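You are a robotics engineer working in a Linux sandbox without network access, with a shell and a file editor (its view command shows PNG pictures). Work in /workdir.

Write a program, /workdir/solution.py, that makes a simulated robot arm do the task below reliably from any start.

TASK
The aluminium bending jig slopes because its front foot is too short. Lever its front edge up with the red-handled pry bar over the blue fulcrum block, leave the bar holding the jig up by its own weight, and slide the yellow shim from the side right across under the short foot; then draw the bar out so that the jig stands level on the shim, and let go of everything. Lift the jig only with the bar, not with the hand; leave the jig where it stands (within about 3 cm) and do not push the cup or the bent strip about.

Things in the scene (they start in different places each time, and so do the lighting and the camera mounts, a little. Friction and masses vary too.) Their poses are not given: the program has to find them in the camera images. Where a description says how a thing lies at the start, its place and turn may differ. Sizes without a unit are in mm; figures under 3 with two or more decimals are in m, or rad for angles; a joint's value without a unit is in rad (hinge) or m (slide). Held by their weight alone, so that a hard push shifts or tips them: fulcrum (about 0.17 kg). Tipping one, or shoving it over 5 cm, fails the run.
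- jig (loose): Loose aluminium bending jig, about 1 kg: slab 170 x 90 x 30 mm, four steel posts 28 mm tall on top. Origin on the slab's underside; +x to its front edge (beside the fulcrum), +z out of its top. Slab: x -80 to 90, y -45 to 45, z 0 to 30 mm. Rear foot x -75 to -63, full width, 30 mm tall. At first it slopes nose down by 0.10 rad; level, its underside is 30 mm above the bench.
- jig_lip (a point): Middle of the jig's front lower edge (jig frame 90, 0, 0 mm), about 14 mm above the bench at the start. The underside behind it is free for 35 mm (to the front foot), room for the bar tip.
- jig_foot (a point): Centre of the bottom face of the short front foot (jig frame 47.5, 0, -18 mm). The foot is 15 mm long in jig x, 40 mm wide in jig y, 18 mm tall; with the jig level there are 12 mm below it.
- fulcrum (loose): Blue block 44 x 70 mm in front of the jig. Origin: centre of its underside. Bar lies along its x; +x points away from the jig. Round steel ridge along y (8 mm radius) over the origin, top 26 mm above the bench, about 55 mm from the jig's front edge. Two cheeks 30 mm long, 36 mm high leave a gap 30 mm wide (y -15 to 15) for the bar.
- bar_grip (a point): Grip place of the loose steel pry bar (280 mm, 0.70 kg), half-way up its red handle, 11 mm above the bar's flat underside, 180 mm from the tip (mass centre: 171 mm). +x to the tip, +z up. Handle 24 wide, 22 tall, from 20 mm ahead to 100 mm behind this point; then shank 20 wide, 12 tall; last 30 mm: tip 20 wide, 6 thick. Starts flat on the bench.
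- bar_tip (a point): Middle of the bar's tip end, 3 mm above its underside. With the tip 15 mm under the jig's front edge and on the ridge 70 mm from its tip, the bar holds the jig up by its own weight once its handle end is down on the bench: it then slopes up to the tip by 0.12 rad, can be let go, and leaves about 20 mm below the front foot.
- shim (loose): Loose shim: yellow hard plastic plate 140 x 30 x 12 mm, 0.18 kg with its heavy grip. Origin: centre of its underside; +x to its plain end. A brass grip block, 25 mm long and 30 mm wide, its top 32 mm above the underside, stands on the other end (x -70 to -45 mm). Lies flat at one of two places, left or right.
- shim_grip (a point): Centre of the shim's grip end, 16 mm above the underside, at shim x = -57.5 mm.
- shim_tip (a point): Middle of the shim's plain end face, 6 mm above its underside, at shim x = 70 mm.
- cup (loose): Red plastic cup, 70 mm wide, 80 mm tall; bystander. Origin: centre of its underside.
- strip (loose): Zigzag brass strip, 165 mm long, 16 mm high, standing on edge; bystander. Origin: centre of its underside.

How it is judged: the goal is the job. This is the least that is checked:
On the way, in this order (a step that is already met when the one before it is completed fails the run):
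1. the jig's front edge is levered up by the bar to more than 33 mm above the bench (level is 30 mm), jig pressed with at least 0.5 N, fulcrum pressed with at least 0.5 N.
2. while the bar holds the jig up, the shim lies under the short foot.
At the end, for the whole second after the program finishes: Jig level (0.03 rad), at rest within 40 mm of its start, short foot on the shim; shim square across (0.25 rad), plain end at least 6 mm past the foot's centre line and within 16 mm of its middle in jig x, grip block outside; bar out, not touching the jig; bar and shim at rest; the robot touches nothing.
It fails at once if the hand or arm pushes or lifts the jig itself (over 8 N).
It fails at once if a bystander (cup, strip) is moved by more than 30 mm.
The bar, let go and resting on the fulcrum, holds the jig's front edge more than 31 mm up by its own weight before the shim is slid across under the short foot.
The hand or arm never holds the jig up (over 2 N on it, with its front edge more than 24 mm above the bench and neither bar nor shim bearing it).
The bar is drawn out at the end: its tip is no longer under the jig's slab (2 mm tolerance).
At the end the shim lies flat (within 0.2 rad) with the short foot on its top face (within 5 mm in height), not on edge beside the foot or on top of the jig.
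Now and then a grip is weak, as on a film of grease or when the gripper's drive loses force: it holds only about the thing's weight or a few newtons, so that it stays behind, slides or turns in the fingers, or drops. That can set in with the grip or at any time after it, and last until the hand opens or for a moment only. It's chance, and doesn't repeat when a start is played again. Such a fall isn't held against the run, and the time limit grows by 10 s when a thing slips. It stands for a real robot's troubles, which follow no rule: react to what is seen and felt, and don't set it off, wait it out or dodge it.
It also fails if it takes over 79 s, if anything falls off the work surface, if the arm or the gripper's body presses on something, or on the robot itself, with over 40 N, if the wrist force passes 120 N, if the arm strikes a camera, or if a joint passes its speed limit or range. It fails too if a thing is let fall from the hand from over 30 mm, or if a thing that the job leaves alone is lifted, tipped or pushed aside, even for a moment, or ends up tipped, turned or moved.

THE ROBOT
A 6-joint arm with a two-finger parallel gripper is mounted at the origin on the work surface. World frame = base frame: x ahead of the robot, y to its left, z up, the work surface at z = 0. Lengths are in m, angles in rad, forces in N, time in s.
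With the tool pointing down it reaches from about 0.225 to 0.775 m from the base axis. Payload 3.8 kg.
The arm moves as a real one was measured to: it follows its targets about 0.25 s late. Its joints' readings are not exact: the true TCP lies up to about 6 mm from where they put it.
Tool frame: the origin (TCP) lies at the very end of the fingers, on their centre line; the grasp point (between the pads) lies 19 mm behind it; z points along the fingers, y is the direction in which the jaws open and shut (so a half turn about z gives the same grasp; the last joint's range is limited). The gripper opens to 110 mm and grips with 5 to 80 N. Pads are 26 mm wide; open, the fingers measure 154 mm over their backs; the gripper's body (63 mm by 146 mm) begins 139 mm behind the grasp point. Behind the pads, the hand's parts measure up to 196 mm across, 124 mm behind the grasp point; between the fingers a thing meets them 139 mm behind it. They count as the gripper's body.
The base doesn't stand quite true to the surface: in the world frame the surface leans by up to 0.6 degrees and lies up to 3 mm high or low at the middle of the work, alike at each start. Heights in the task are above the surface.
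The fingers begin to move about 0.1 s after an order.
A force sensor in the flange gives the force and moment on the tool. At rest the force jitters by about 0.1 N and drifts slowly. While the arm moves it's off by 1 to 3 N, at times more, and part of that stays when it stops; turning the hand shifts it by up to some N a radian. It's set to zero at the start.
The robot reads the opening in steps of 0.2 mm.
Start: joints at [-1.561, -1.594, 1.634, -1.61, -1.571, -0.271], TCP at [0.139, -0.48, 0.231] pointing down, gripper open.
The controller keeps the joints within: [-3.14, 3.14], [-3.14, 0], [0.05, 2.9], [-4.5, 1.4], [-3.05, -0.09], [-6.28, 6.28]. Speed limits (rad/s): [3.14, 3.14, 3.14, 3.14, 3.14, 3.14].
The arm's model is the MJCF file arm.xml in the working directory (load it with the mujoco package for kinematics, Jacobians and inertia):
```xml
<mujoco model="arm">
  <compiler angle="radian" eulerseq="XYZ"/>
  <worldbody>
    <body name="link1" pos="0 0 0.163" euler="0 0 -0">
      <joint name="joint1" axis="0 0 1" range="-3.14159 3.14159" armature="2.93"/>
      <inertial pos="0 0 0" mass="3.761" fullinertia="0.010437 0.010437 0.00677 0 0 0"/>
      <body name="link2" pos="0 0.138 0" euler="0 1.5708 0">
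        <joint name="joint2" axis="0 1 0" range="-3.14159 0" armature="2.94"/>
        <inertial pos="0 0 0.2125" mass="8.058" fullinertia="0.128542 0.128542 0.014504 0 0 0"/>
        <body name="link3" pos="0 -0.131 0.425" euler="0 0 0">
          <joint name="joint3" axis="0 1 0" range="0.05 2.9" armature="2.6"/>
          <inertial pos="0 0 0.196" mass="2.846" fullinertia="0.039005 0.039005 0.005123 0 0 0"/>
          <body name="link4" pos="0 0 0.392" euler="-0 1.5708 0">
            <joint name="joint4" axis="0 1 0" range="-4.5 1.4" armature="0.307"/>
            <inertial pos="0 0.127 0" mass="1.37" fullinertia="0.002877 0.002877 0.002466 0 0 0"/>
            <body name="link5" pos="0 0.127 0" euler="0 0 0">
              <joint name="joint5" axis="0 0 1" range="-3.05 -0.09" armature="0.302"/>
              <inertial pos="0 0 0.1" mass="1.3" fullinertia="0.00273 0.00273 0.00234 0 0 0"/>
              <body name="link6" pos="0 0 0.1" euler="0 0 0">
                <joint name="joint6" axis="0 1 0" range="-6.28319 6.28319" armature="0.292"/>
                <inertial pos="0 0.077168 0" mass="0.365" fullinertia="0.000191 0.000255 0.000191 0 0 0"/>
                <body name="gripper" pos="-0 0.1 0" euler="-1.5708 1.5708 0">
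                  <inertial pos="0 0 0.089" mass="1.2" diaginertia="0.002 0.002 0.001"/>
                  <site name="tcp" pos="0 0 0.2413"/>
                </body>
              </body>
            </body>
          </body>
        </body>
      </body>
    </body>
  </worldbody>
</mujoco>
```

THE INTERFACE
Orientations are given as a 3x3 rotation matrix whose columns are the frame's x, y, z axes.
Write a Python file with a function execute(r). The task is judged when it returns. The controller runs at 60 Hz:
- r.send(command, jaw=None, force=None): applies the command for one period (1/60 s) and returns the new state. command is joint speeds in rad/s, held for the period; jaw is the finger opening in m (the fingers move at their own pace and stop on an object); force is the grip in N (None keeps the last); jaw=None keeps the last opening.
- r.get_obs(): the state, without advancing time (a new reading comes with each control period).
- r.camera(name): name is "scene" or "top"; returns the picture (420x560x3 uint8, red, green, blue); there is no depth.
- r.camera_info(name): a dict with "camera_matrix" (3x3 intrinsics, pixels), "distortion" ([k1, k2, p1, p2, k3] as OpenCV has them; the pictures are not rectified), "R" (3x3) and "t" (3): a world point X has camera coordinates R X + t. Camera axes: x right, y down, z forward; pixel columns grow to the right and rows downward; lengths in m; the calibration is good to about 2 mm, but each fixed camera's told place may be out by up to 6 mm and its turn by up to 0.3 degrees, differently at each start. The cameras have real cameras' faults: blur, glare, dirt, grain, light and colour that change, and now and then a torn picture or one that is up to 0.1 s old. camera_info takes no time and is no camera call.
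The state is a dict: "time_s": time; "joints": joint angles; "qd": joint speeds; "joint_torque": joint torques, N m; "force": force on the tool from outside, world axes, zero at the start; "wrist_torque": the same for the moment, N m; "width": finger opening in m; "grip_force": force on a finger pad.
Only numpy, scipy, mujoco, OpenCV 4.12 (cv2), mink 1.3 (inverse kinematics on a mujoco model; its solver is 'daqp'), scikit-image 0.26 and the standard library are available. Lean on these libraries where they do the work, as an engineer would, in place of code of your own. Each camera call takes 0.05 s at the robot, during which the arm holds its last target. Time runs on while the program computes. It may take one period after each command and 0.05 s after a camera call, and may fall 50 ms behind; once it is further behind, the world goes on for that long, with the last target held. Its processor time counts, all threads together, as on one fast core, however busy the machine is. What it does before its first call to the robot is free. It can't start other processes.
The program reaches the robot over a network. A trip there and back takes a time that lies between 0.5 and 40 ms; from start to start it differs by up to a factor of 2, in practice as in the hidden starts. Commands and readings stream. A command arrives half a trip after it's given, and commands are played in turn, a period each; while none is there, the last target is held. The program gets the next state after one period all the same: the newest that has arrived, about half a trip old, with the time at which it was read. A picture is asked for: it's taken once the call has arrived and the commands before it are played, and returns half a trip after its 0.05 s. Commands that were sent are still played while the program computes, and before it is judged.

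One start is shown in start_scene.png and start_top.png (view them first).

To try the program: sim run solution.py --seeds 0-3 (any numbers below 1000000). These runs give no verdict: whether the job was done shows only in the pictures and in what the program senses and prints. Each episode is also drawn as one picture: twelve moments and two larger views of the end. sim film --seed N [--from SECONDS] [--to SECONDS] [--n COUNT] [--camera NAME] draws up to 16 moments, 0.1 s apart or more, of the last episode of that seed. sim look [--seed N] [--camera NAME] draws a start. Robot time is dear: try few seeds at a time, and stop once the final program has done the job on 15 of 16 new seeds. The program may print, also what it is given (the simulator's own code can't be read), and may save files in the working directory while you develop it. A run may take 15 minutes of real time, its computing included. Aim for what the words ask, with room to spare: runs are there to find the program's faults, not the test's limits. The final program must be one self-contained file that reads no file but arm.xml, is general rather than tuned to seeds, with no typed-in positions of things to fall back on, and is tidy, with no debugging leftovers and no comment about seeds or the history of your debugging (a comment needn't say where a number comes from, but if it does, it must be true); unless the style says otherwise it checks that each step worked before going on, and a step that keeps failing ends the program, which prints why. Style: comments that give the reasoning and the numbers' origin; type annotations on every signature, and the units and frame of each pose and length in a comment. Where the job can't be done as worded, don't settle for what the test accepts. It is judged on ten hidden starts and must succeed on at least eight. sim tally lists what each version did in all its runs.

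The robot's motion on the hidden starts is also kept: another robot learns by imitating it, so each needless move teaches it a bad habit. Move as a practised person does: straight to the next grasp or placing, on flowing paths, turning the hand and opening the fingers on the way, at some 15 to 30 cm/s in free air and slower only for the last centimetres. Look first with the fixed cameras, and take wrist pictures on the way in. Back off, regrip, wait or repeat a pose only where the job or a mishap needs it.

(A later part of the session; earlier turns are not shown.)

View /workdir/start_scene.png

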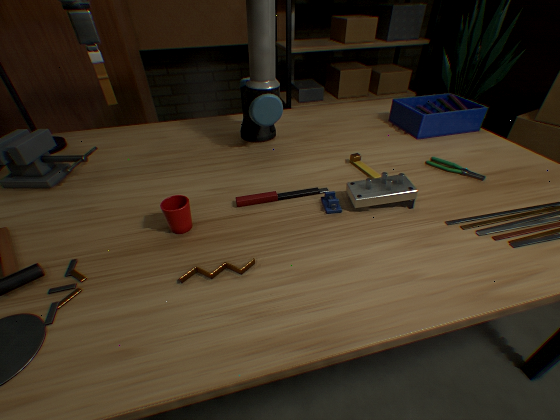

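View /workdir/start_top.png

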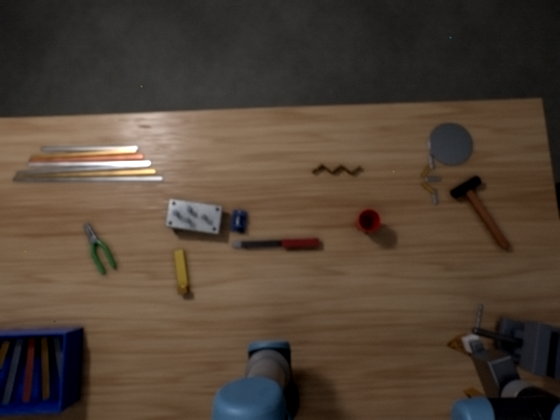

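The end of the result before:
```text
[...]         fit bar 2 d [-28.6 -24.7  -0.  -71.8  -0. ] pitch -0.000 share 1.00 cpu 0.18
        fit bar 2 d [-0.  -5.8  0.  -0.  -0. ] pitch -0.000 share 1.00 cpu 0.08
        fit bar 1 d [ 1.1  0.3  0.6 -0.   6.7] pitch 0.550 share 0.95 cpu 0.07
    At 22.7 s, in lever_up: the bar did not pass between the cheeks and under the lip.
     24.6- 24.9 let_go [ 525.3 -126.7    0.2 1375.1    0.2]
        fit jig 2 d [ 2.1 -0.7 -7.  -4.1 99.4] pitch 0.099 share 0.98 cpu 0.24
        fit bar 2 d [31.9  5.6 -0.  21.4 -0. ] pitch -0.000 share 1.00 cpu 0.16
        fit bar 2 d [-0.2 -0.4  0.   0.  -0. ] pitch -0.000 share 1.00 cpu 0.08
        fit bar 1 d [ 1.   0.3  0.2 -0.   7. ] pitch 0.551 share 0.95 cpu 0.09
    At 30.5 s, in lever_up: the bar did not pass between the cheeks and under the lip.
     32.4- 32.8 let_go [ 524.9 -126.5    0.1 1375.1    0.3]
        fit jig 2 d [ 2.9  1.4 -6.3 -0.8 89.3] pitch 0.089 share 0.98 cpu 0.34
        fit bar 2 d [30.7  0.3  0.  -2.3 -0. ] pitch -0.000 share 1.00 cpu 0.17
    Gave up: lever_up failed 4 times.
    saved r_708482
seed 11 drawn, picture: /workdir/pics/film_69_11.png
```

```bash
cd /workdir && wc -l solution.py && sed -n 1,480p solution.py
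```

```bash
cd /workdir && sed -n 481,1000p solution.py
```

View /workdir/pics/film_69_11.png

```text
1163 solution.py
"""Level the bending jig: lever it up with the pry bar, slide the shim under its short foot, draw the bar out.

Both fixed cameras locate the things by fitting their known shapes to the pictures. Cameras and arm disagree by
up to a centimetre, more than the bar's 5 mm of play between the fulcrum's cheeks, so picking up the bar also
serves to register one to the other. Heights are found by touch. After every step the program looks at what the
step did, and chooses the next from what it sees, so a slip simply leads to the step that is needed again.

Units are m, rad, N and s, except where a comment says mm. A Pose is a 4x4 matrix that takes a thing's own frame
to the world (base) frame, unless a comment names other frames. Positive pitch turns a frame's +x downward.
Own frames: jig, fulcrum, shim, cup and strip as in the task. Bar: origin on its underside below the grip place,
+x to the tip. Hand: origin at the TCP, +y along the jaws' travel, +z from the fingertips to the wrist.
"""
import math
from collections import Counter, deque
from dataclasses import dataclass
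from typing import Any, Callable, Iterable, Sequence

import cv2
import mink
import mujoco
import numpy as np
from scipy.ndimage import convolve1d
from scipy.spatial.transform import Rotation

cv2.setNumThreads(1)  # All threads' time is counted, so more of them gain nothing.

Array = np.ndarray
Pose = np.ndarray
Span = tuple[float, float]
Guard = Callable[[], bool]
MM = 1e-3
X, Y, Z, YAW, PITCH = range(5)  # A pose's coordinates. Nothing in this job needs roll.
FLAT = (X, Y, YAW)  # The coordinates left free to a thing that stands on the bench.


class Mishap(Exception):
    """A step did not do what it should; the message says what was seen or felt."""


# ---------------------------------------------------------------------------------------------------- geometry

def pose(x: float = 0.0, y: float = 0.0, z: float = 0.0, yaw: float = 0.0, pitch: float = 0.0) -> Pose:
    """The pose shifted by x, y, z (m), then turned about z and about its own y (rad)."""
    result = np.eye(4)
    result[:3, :3] = Rotation.from_euler("ZY", (yaw, pitch)).as_matrix()
    result[:3, 3] = x, y, z
    return result


def coords(frame: Pose) -> Array:
    """The inverse of pose(): x, y, z (m), yaw, pitch (rad)."""
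    return np.array([*frame[:3, 3], math.atan2(frame[1, 0], frame[0, 0]), -math.asin(frame[2, 0])])


def carry(frame: Pose, points: Any) -> Array:
    """Points (m) given in `frame`, expressed in its parent."""
    return np.asarray(points) @ frame[:3, :3].T + frame[:3, 3]


def seen_from(frame: Pose, other: Pose) -> Pose:
    """The world pose `other`, expressed in `frame`."""
    return np.linalg.inv(frame) @ other


def grid(xs: Iterable[float], ys: Iterable[float], z: float = 0.0) -> Array:
    """Every (x, y, z) of the given values; mm in, m out."""
    return np.array([(x, y, z) for x in xs for y in ys]) * MM


class Shape:
    """A thing's solids in its own frame. The builders take mm and store m.

    Solids are drawn by rising `layer`. Each face has a colour of its own in a picture, and faces of one `paint`
    have like colours. Paint 0 is the one that shows as `tint`. The thing tilts about `pivot`, a point on the bench.
    """

    def __init__(self, tint: str, pivot: Sequence[float] = (0, 0, 0)) -> None:
        self.tint = tint
        self.pivot = pose(*np.multiply(pivot, MM))
        self.corners = np.zeros((0, 3))
        self.solids: list[tuple[int, Array, slice, list]] = []  # layer, centre, its corners, its faces
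        self.paints: list[int] = []  # of colours 1, 2, ...; colour 0 is the background
        self.boxes: list[tuple[Pose, Array]] = []  # centre's pose and half sizes, for keeping clear

    def prism(self, outline: Any, rise: Sequence[float], layer: int, paint: int, plain: bool = False) -> None:
        """A convex `outline` swept along `rise`; a `plain` one has one colour all over."""
        first, count = len(self.corners), len(outline)
        self.corners = np.vstack([self.corners, np.multiply(outline, MM), np.add(outline, rise) * MM])
        centre = self.corners[first:].mean(0)
        ring = first + np.arange(count)
        faces = []
        for face in [ring + count, ring] + [[a, b, b + count, a + count] for a, b in zip(ring, np.roll(ring, 1))]:
            a, b, c = self.corners[face[:3]]
            normal = np.cross(b - a, c - b)
            normal *= np.sign(normal @ (a - centre))
            if not (plain and faces):
                self.paints.append(paint)
            faces.append((np.array(face), normal, normal @ a, len(self.paints)))
        self.solids.append((layer, centre, slice(first, first + 2 * count), faces))

    def block(self, x: Span, y: Span, z: Span, layer: int = 0, paint: int = 0, yaw: float = 0.0) -> "Shape":
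        """A box over the given spans, turned by `yaw` (rad) about its centre."""
        centre, half = pose(*np.mean([x, y, z], 1) * MM, yaw), np.ptp([x, y, z], axis=1) * MM / 2
        bottom = carry(centre, half * [(-1, -1, -1), (1, -1, -1), (1, 1, -1), (-1, 1, -1)])
        self.prism(bottom / MM, (0, 0, z[1] - z[0]), layer, paint)
        self.boxes.append((centre, half))
        return self


def disc(radius: float) -> Array:
    """Eight points on a circle about the origin, in the unit of `radius`."""
    turn = (np.arange(8) + 0.5) * math.pi / 4
    return radius * np.c_[np.cos(turn), np.sin(turn)]


# Sizes in mm, from the task. Those it does not give were measured in the cameras' pictures: the jig's screw holes
# and post places, the fulcrum's base and cheek thickness, and the strip's bends.
JIG_HOLES = grid((-65, 75), (-32, 32), 30) / MM
STRIP_BENDS = np.c_[np.linspace(-80, 80, 6), [-12, 12] * 3]


def make_shapes() -> dict[str, Shape]:
    """The shapes of all things, in the order in which they are looked for."""
    jig = Shape("grey", pivot=(-69, 0, -30)).block((-80, 90), (-45, 45), (0, 30), 1)
    jig.paints[1:] = [1] * 5  # Only its top is grey: the sides mirror the bench.
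    jig.block((-75, -63), (-45, 45), (-30, 0), 0, 2).block((40, 55), (-20, 20), (-18, 0), 0, 2)
    for hole in JIG_HOLES:
        jig.prism(np.c_[disc(5), np.zeros(8)] + hole, (0, 0, 0.1), 2, 3, plain=True)
    for post in (41, 0, 30), (-8, 17, 30), (-8, -17, 30), (-49, 0, 30):
        jig.prism(np.c_[disc(8), np.zeros(8)] + post, (0, 0, 28), 3, 0, plain=True)
    jig.boxes.append((pose(-4 * MM, 0, 44 * MM), np.array([53, 25, 14]) * MM))  # round all four posts

    fulcrum = Shape("blue").block((-22, 22), (-35, 35), (0, 10))
    fulcrum.block((-15, 15), (15, 22), (10, 36), 1).block((-15, 15), (-22, -15), (10, 36), 1)
    for start, length in (-34, 12), (-15, 30), (22, 12):  # The ridge passes through the cheeks.
        fulcrum.prism(np.insert(disc(8) + (0, 18), 1, start, axis=1), (0, length, 0), 1, 1)

    bar = Shape("red", pivot=(-100, 0, 0)).block((-100, 20), (-12, 12), (0, 22))
    bar.block((20, 150), (-10, 10), (0, 12), 0, 1).block((150, 180), (-10, 10), (0, 6), 0, 2)
    shim = Shape("yellow").block((-70, 70), (-15, 15), (0, 12)).block((-70, -45), (-15, 15), (12, 32), 1, 1)
    cup = Shape("red").block((-37, 37), (-37, 37), (0, 80))
    strip = Shape("line")
    for a, b in zip(STRIP_BENDS, STRIP_BENDS[1:]):
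        (x, y), half = (a + b) / 2, math.dist(a, b) / 2 + 1
        strip.block((x - half, x + half), (y - 2, y + 2), (0, 16), yaw=math.atan2(*(b - a)[::-1]))
    return {"jig": jig, "fulcrum": fulcrum, "bar": bar, "shim": shim, "cup": cup, "strip": strip}


SHAPES = make_shapes()
JIG_DOWN, JIG_UP = 0.101, -0.07  # the jig's pitch on its short foot, and on the bar (rad)
LIP = (0.090, 0.0, 0.0)  # m, jig frame
FOOT_X, JIG_HALF_WIDTH = 0.0475, 0.045  # m, jig frame
RIDGE_Z, RIDGE_RADIUS = 0.018, 0.008  # the ridge's axis above the bench, and its radius (m)
BAR_TIP, BAR_END, BAR_MASS_CENTRE = 0.180, -0.100, 0.009  # m, along x of the bar frame
SHIM_TIP = 0.070  # m, along x of the shim frame


def tilted(name: str, frame: Pose, pitch: float) -> Pose:
    """A thing's world pose, moved to have its pivot on the bench and the given pitch (rad)."""
    pivot = SHAPES[name].pivot
    x, y, _, yaw, _ = coords(frame @ pivot)
    return pose(x, y, 0.0, yaw, pitch) @ np.linalg.inv(pivot)


# ------------------------------------------------------------------------------------------------------ vision

class Camera:
    """A fixed camera. `centre` (m, world) is corrected as the cameras are registered to each other and the arm."""

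    def __init__(self, info: dict, blur: float) -> None:
        self.matrix, self.distortion, self.turn = (np.array(info[k]) for k in ("camera_matrix", "distortion", "R"))
        self.centre = -self.turn.T @ info["t"]
        self.blur = blur  # standard deviation, pixels

    def project(self, points: Array) -> Array:
        """The pixels of world points (m)."""
        local = (points - self.centre) @ self.turn.T
        return cv2.projectPoints(local, np.zeros(3), np.zeros(3), self.matrix, self.distortion)[0][:, 0]


# The search covers the bench in front of the arm: a plan of cells, rows along world x and columns along y (m).
CELL = 0.003
PLAN_X, PLAN_Y = np.meshgrid(np.arange(0.10, 1.05, CELL), np.arange(-0.75, 0.75, CELL), indexing="ij")
WORK_AREA = (PLAN_X > 0.25) & (PLAN_X < 0.90) & (np.abs(PLAN_Y) < 0.52)


@dataclass(frozen=True)
class Stencil:
    """What a thing looks like from above: tints at points of its own frame (m), each with a weight."""
    height: float  # of the face that shows, above the bench (m)
    anchor: float  # x of a point well inside the thing's tint, and seldom hidden (m, own frame)
    turns: float  # the yaw after which it looks the same again (rad)
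    terms: tuple[tuple[str, float, Array], ...]


def make_stencils() -> dict[str, Stencil]:
    """Each thing's tint counts for it inside its outline and against it just outside. Points in mm."""
    line = np.linspace
    zigzag = np.c_[line(-80, 80, 16), np.interp(line(-80, 80, 16), *STRIP_BENDS.T), np.zeros(16)] * MM
    return {
        "jig": Stencil(0.052, 0.005, math.pi, (
            ("grey", 0.6, grid(line(-60, 70, 4), (-28, 0, 28))), ("spot", 1.0, JIG_HOLES * MM),
            ("grey", -0.6, np.vstack([grid(line(-60, 70, 4), (-62, 62)), grid((-97, 107), (-25, 25))])))),
        "fulcrum": Stencil(0.015, 0.0, math.pi, (
            ("blue", 1.0, grid((-15, 15), line(-27, 27, 4))),
            ("blue", -1.0, np.vstack([grid((-34, 34), (-24, 0, 24)), grid((-12, 12), (-50, 50))])))),
        "bar": Stencil(0.018, -0.040, 2 * math.pi, (
            ("red", 1.0, grid(line(-92, 12, 8), (0,))),
            ("red", -1.0, np.vstack([grid(line(-85, 5, 4), (-27, 27)), grid((-114, 34), (0,))])),
            ("dark", 0.5, grid(line(35, 140, 5), (0,))), ("dark", -0.5, grid(line(35, 140, 3), (-25, 25))))),
        "shim": Stencil(0.012, -0.028, 2 * math.pi, (
            ("yellow", 1.0, grid(line(-38, 62, 5), (-7, 7))),
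            ("yellow", -1.0, np.vstack([grid(line(-38, 62, 4), (-27, 27)), grid((80, 90), (0,))])),
            ("warm", 0.4, grid((-62, -55), (-5, 5))), ("warm", -0.4, grid((55, 62), (-5, 5))))),
        "cup": Stencil(0.060, 0.0, 0.01, (
            ("red", 1.0, grid((-18, 0, 18), (-18, 0, 18))), ("red", -0.5, np.c_[disc(60), np.zeros(8)] * MM))),
        "strip": Stencil(0.008, 0.0, math.pi, (
            ("line", 1.0, zigzag), ("line", -1.0, np.vstack([zigzag + (0, side, 0) for side in (-0.017, 0.017)])))),
    }


STENCILS = make_stencils()


class View:
    """One picture, with the pixels that the arm may cover."""

    def __init__(self, camera: Camera, image: Array, arm_hulls: list[Array]) -> None:
        self.camera, self.image = camera, image
        self.arm = self.silhouette(arm_hulls)
        # Light and white balance change, so colours are taken relative to the wood around them.
        small = cv2.resize(image, None, fx=0.25, fy=0.25, interpolation=cv2.INTER_AREA)
        small[self.arm[::4, ::4] > 0] = np.median(small[len(small) // 3: -len(small) // 3].reshape(-1, 3), 0)
        self.wood = cv2.resize(cv2.medianBlur(small, 21), image.shape[1::-1]).astype(np.float32)
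        self.tints: dict[str, Array] = {}

    def silhouette(self, hulls: Iterable[Array]) -> Array:
        """A mask of the convex hulls of sets of world points (m), a little widened for blur."""
        mask = np.zeros(self.image.shape[:2], np.uint8)
        for points in hulls:
            cv2.fillConvexPoly(mask, cv2.convexHull(self.camera.project(points).round().astype(np.int32)), 1)
        return cv2.dilate(mask, np.ones((3, 3), np.uint8))

    def hidden(self, things: dict[str, Pose], name: str) -> Array:
        """A mask of the pixels where the arm or another of the `things` may be in front of `name`."""
        behind = (name, "shim") if name == "jig" else (name,)
        return self.arm | self.silhouette(carry(frame, SHAPES[other].corners[corners])
                                          for other, frame in things.items() if other not in behind
                                          for _, _, corners, _ in SHAPES[other].solids)

    def tint(self, kind: str) -> Array:
        """How strongly each pixel has a tint, from 0 to 1. The divisors are about what the things show."""
        if not self.tints:
            ratio = (cv2.GaussianBlur(self.image, (0, 0), 0.7) + 0.12 * self.wood + 2) / (1.12 * self.wood + 2)
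            red, green, blue = cv2.split(cv2.log(ratio))
            light = (red + green + blue) / 3
            dot = cv2.getStructuringElement(cv2.MORPH_ELLIPSE, (5, 5))
            self.tints = {
                "red": (red - green) / 0.6, "warm": (red - green) / 0.6 + 0.5,
                "blue": blue - red, "grey": (blue - red) / 0.25, "dark": -light,
                "yellow": (ratio[..., 1] - ratio[..., 2]) / 0.35,  # a difference, since deep shade has yellow's ratio
                "spot": cv2.morphologyEx(light, cv2.MORPH_BLACKHAT, dot) / 0.4,
                "line": cv2.morphologyEx(blue, cv2.MORPH_BLACKHAT, np.ones((9, 9), np.uint8)) / 0.4}
        return np.clip(self.tints[kind], 0, 1)

    def find(self, name: str, things: dict[str, Pose]) -> tuple[float, Pose]:
        """Search the work area with a thing's stencil: the best score, and that world pose of it on the bench."""
        stencil, camera = STENCILS[name], self.camera
        corner = np.array([PLAN_X[0, 0], PLAN_Y[0, 0], stencil.height]) - camera.centre
        plan_to_ray = camera.turn @ np.c_[(0, CELL, 0), (CELL, 0, 0), corner]
        pixels = cv2.initUndistortRectifyMap(camera.matrix, camera.distortion, np.linalg.inv(plan_to_ray),
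                                             np.eye(3), PLAN_X.shape[::-1], cv2.CV_16SC2)
        plans = {kind: cv2.remap(self.tint(kind), *pixels, cv2.INTER_LINEAR) for kind, _, _ in stencil.terms}
        hidden = cv2.remap(self.hidden(things, name), *pixels, cv2.INTER_NEAREST) > 0

        # Only cells amid the thing's main tint are tried, at every 4 degrees.
        reach = 17 if name == "jig" else 5
        lead = cv2.blur(plans[stencil.terms[0][0]] * ~hidden, (reach, reach)) * WORK_AREA
        cells = np.flatnonzero(lead >= 0.6 * lead.max())
        cells = cells[np.argsort(-lead.flat[cells])[:2500]].astype(np.int32)
        yaws = np.arange(0, stencil.turns, math.radians(4))
        score = np.zeros((len(yaws), len(cells)), np.float32)
        for kind, weight, points in stencil.terms:
            turned = np.outer(points[:, X] - stencil.anchor + 1j * points[:, Y], np.exp(1j * yaws)) / CELL
            steps = (turned.real.round() * PLAN_X.shape[1] + turned.imag.round()).astype(np.int32)
            neutral = kind == "warm" or (weight > 0 and name == "shim")  # Most of the shim may be under the jig.
            plan = np.where(hidden, np.float32(0.5 * neutral), plans[kind])
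            score += weight * plan.take(steps[..., None] + cells, mode="clip").mean(0)
        yaw, cell = np.unravel_index(score.argmax(), score.shape)
        place = pose(PLAN_X.flat[cells[cell]], PLAN_Y.flat[cells[cell]], yaw=yaws[yaw])
        return float(score.max()), place @ pose(-stencil.anchor)


# A fit goes through stages, which compare with: the thing's tint alone, where shadows cannot mislead; the blurred
# picture, which draws it in from about 12 mm away; the picture as it is.
TINT, ROUGH, SHARP = range(3)


class Window:
    """The part of a view around one thing, in which its shape is drawn and compared with the picture."""
    FINE = 4  # drawn pixels to a picture's pixel, each way
    ROUGH_BLUR = 1.3  # pixels
    SHADE_WEIGHT = 0.35  # Brightness counts less than hue, or shadows would pull the outline towards them.

    def __init__(self, view: View, hidden: Array, shape: Shape, frame: Pose) -> None:
        self.view, self.shape = view, shape
        pixels, size = view.camera.project(carry(frame, shape.corners)), np.array(hidden.shape[::-1])
        self.origin = np.clip(pixels.min(0) - 9, 0, size - 8).astype(int)
        far = np.clip(pixels.max(0) + 10, self.origin + 8, size).astype(int)
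        self.part = np.s_[self.origin[1]:far[1], self.origin[0]:far[0]]
        self.image = view.image[self.part].astype(np.float32)
        self.tint = view.tint(shape.tint)[self.part]
        self.usable = hidden[self.part] == 0
        self.wood = view.wood[self.part].mean((0, 1)) + 1
        along_wood = np.outer(self.wood, self.wood) / (self.wood @ self.wood)
        self.metric = np.eye(3, dtype=np.float32) - (1 - self.SHADE_WEIGHT) * along_wood
        self.colours = len(shape.paints) + 1
        bins = np.arange(self.usable.size).reshape(self.usable.shape) * self.colours
        self.bins = bins.repeat(self.FINE, 0).repeat(self.FINE, 1)
        self.gain = 0.0  # how much better than bare background the shape explained the picture when last compared
        self.core = np.zeros_like(self.usable)  # the pixels that then lay well inside its main paint

    def draw(self, frame: Pose) -> Array:
        """The shape's colour numbers at a world pose, far solids first."""
        eye = (self.view.camera.centre - frame[:3, 3]) @ frame[:3, :3]
        pixels = self.view.camera.project(carry(frame, self.shape.corners))
        points = (((pixels - self.origin + 0.5) * self.FINE - 0.5) * 16).round().astype(np.int32)
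        drawing = np.zeros(self.bins.shape, np.uint8)
        for *_, faces in sorted(self.shape.solids, key=lambda solid: (solid[0], -math.dist(solid[1], eye))):
            for face, normal, offset, colour in faces:
                if normal @ eye > offset:
                    cv2.fillConvexPoly(drawing, points[face], colour, shift=4)
        return drawing

    def compare(self, frame: Pose, nudges: list[tuple[Pose, Pose]], stage: int) -> tuple[Array, Array]:
        """Gauss-Newton normal equations at a world pose, in units of the `nudges` (poses either side of it)."""
        rough = stage != SHARP
        blur = math.hypot(self.view.camera.blur, self.ROUGH_BLUR * rough)
        image = self.tint[..., None] * np.float32([0, 0, 200]) if stage == TINT else self.image
        image = cv2.GaussianBlur(image, (0, 0), self.ROUGH_BLUR) if rough else image
        counts = np.bincount((self.bins + self.draw(frame)).ravel(), minlength=self.usable.size * self.colours)
        cover = cv2.GaussianBlur(counts.reshape(*self.usable.shape, -1).astype(np.float32), (0, 0), blur)
        cover /= self.FINE ** 2
        paints = np.array(self.shape.paints)
        self.core = self.usable & (cover[..., 1:] @ (paints == 0) > 0.7)
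        on = self.usable & (cover[..., 0] < 0.985)
        if on.sum() < 10:
            self.gain = 0.0
            return np.zeros((len(nudges), len(nudges))), np.zeros(len(nudges))

        # What lies behind the outline is filled in from the pixels just outside it, shadows and all.
        outside = np.dstack([image, np.ones_like(image[..., 0])]) * (self.usable & (cover[..., 0] > 0.96))[..., None]
        spread = cv2.GaussianBlur(outside, (0, 0), 5.0)
        if not rough:
            spread = 0.05 * spread + cv2.GaussianBlur(outside, (0, 0), 1.5)
        behind = (spread[on][:, :3] + 1e-6 * self.wood) / (spread[on][:, 3:] + 1e-6)

        # The faces' colours follow by least squares, with glints and dirt weighted down. While the pose is rough,
        # like paints are tied hard, or a side face would take the background's colour and stay out there.
        faces, own = cover[on][:, 1:], image[on] - cover[on][:, :1] * behind
        alike = np.where(stage == TINT and self.shape.tint == "yellow", 1.0, paints[:, None] == paints)  # Brass is too.
        tie = (np.eye(len(paints)) - alike / alike.sum(1)) * (300.0 if rough else 0.5) + 1e-3 * np.eye(len(paints))
        weight = np.ones(len(own))
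        for _ in range(2):
            colours = np.linalg.solve(faces.T * weight @ faces + tie, faces.T * weight @ own).clip(0, 255)
            misfit = (own - faces @ colours) @ self.metric
            error = (misfit ** 2).sum(1)
            variance = np.median(error) + 4.0
            weight = 1 / (1 + error / (4 * variance))
        bare_error, scale = (((image[on] - behind) @ self.metric) ** 2).sum(1), 0.005 * self.wood @ self.wood
        self.gain = float(np.log((scale + bare_error) / (scale + error)).sum())

        palette = np.zeros((256, 1, 4), np.uint8)  # red, green, blue, and the share of background
        palette[0, 0, 3], palette[1:self.colours, 0, :3] = 255, colours.round()
        slopes = []
        for pair in nudges:
            plus, minus = (cv2.resize(cv2.LUT(cv2.merge([self.draw(nudged)] * 4), palette), self.usable.shape[::-1],
                                      interpolation=cv2.INTER_AREA).astype(np.float32) for nudged in pair)
            change = cv2.GaussianBlur(plus - minus, (0, 0), blur)[on] / 2
            slopes.append(((change[:, :3] + change[:, 3:] / 255 * behind) @ self.metric).ravel())
        weighted = np.reshape(slopes, (len(nudges), misfit.size)) * weight.repeat(3) / variance
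        return weighted @ np.reshape(slopes, weighted.shape).T, weighted @ misfit.ravel()


def fit(name: str, guesses: Sequence[Pose], views: Sequence[View], things: dict[str, Pose],
        free: Sequence[int] = FLAT, stages: Sequence[int] = (ROUGH, SHARP)) -> tuple[Pose, float]:
    """Refine the likeliest guess of a thing's world pose in the `free` coordinates of its pivot.

    Returns the pose, and the share of the thing's visible main paint that shows its tint there, in the best view.
    """
    shape, free = SHAPES[name], list(free)
    masks = [view.hidden(things, name) for view in views]

    def gain(guess: Pose) -> float:
        trial = [Window(view, mask, shape, guess) for view, mask in zip(views, masks)]
        for window in trial:
            window.compare(guess, [], ROUGH if name == "jig" else TINT)
        return sum(window.gain for window in trial)

    start = max(guesses, key=gain) if len(guesses) > 1 else guesses[0]
    windows = [Window(view, mask, shape, start) for view, mask in zip(views, masks)]
    unpivot, values = np.linalg.inv(shape.pivot), coords(start @ shape.pivot)
    turn = 0.0018 / np.abs(carry(unpivot, shape.corners)).max()
    nudges = np.diag([0.0012, 0.0012, 0.0012, turn, turn])[free]  # Each moves the outline by about half a pixel.
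    for stage in stages:
        for _ in range(6):
            pairs = [(pose(*values + nudge) @ unpivot, pose(*values - nudge) @ unpivot) for nudge in nudges]
            matrix, vector = map(sum, zip(*(w.compare(pose(*values) @ unpivot, pairs, stage) for w in windows)))
            # Re-estimated colours soak up part of each step, so it is lengthened.
            step = np.clip(1.3 * np.linalg.solve(matrix + 0.1 * np.eye(len(free)), vector), -4, 4)
            values += step @ nudges
            if np.abs(step).max() < (0.15 if stage == SHARP else 0.5):
                break
    shares = [float(np.mean(w.tint[w.core] > 0.25)) for w in windows if w.core.sum() >= 15]
    return pose(*values) @ unpivot, max(shares, default=0.0)


# --------------------------------------------------------------------------------------------------------- arm

PERIOD = 1 / 60
Leg = tuple[Pose, float]  # a world pose of the hand, and the speed (m/s) on the way to it
FAST, BRISK, SLOW, CREEP = 0.28, 0.15, 0.07, 0.025  # m/s: free air, near things, last centimetres, to a contact
TURN_RADIUS = 0.2  # m; a turn takes as long as the travel of a point this far out, about the bar's tip


def hann(periods: int) -> Array:
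    """Weights for a smooth moving average over that many periods."""
    weights = np.hanning(periods + 2)[1:-1]
    return weights / weights.sum()


def sample(start: Array, legs: Iterable[Leg]) -> Array:
    """The hand's world coordinates at each period, along straight legs from the coordinates `start`."""
    path = [start]
    for frame, speed in legs:
        change = coords(frame) - path[-1]
        change[YAW] = math.remainder(change[YAW], 2 * math.pi)
        length = max(np.linalg.norm(change[:3]), TURN_RADIUS * np.abs(change[3:]).max())
        path.extend(np.linspace(path[-1], path[-1] + change, math.ceil(length / speed / PERIOD) + 1)[1:])
    return np.array(path)


def finger_corners(opening: float, side: int, height: float) -> Array:
    """The outline (m, hand frame) of one finger at a height (m) above its tip; it widens towards the body."""
    half, back = 14 + 50 * height, 16 + 200 * height  # mm
    return grid((-half, half), side * (opening / MM / 2 + np.array([0, back])), height / MM)


class Arm:
    """Plays queued straight legs through a moving average, which rounds their corners and eases start and stop."""
    SMOOTHING = hann(19)

    def __init__(self, robot: Any) -> None:
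        self.robot = robot
        self.model = mujoco.MjModel.from_xml_path("arm.xml")
        self.data = mujoco.MjData(self.model)
        self.state = robot.get_obs()
        self.target = mink.Configuration(self.model, self.state["joints"])
        self.task = mink.FrameTask("tcp", "site", position_cost=1.0, orientation_cost=1.0)
        self.flip = np.diag([1.0, -1.0, -1.0, 1.0])  # the tool frame in the hand frame, and the reverse
        self.end = coords(self.hand())  # where the queued path ends (world coordinates)
        self.queue: deque[Array] = deque()
        self.recent = deque([self.end] * len(self.SMOOTHING), len(self.SMOOTHING))
        self.wrenches: deque[Array] = deque(maxlen=20)
        self.squeezes: deque[float] = deque(maxlen=4)  # the latest forces on a pad (N)
        self.jaw, self.grip = self.state["width"], 40.0  # m, N

    def hand(self) -> Pose:
        """The hand's world pose by the joints' readings."""
        self.data.qpos[:] = self.state["joints"]
        mujoco.mj_kinematics(self.model, self.data)
        tool, site = np.eye(4), self.data.site("tcp")
        tool[:3, :3], tool[:3, 3] = site.xmat.reshape(3, 3), site.xpos
        return tool @ self.flip

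    def hulls(self) -> list[Array]:
        """Sets of world points (m) whose convex hulls cover the links and the hand."""
        hand, opening = self.hand(), self.state["width"]
        ball = np.vstack([np.insert(disc(0.07), axis, 0.0, axis=1) for axis in range(3)])
        joints = self.data.xpos[1:]
```

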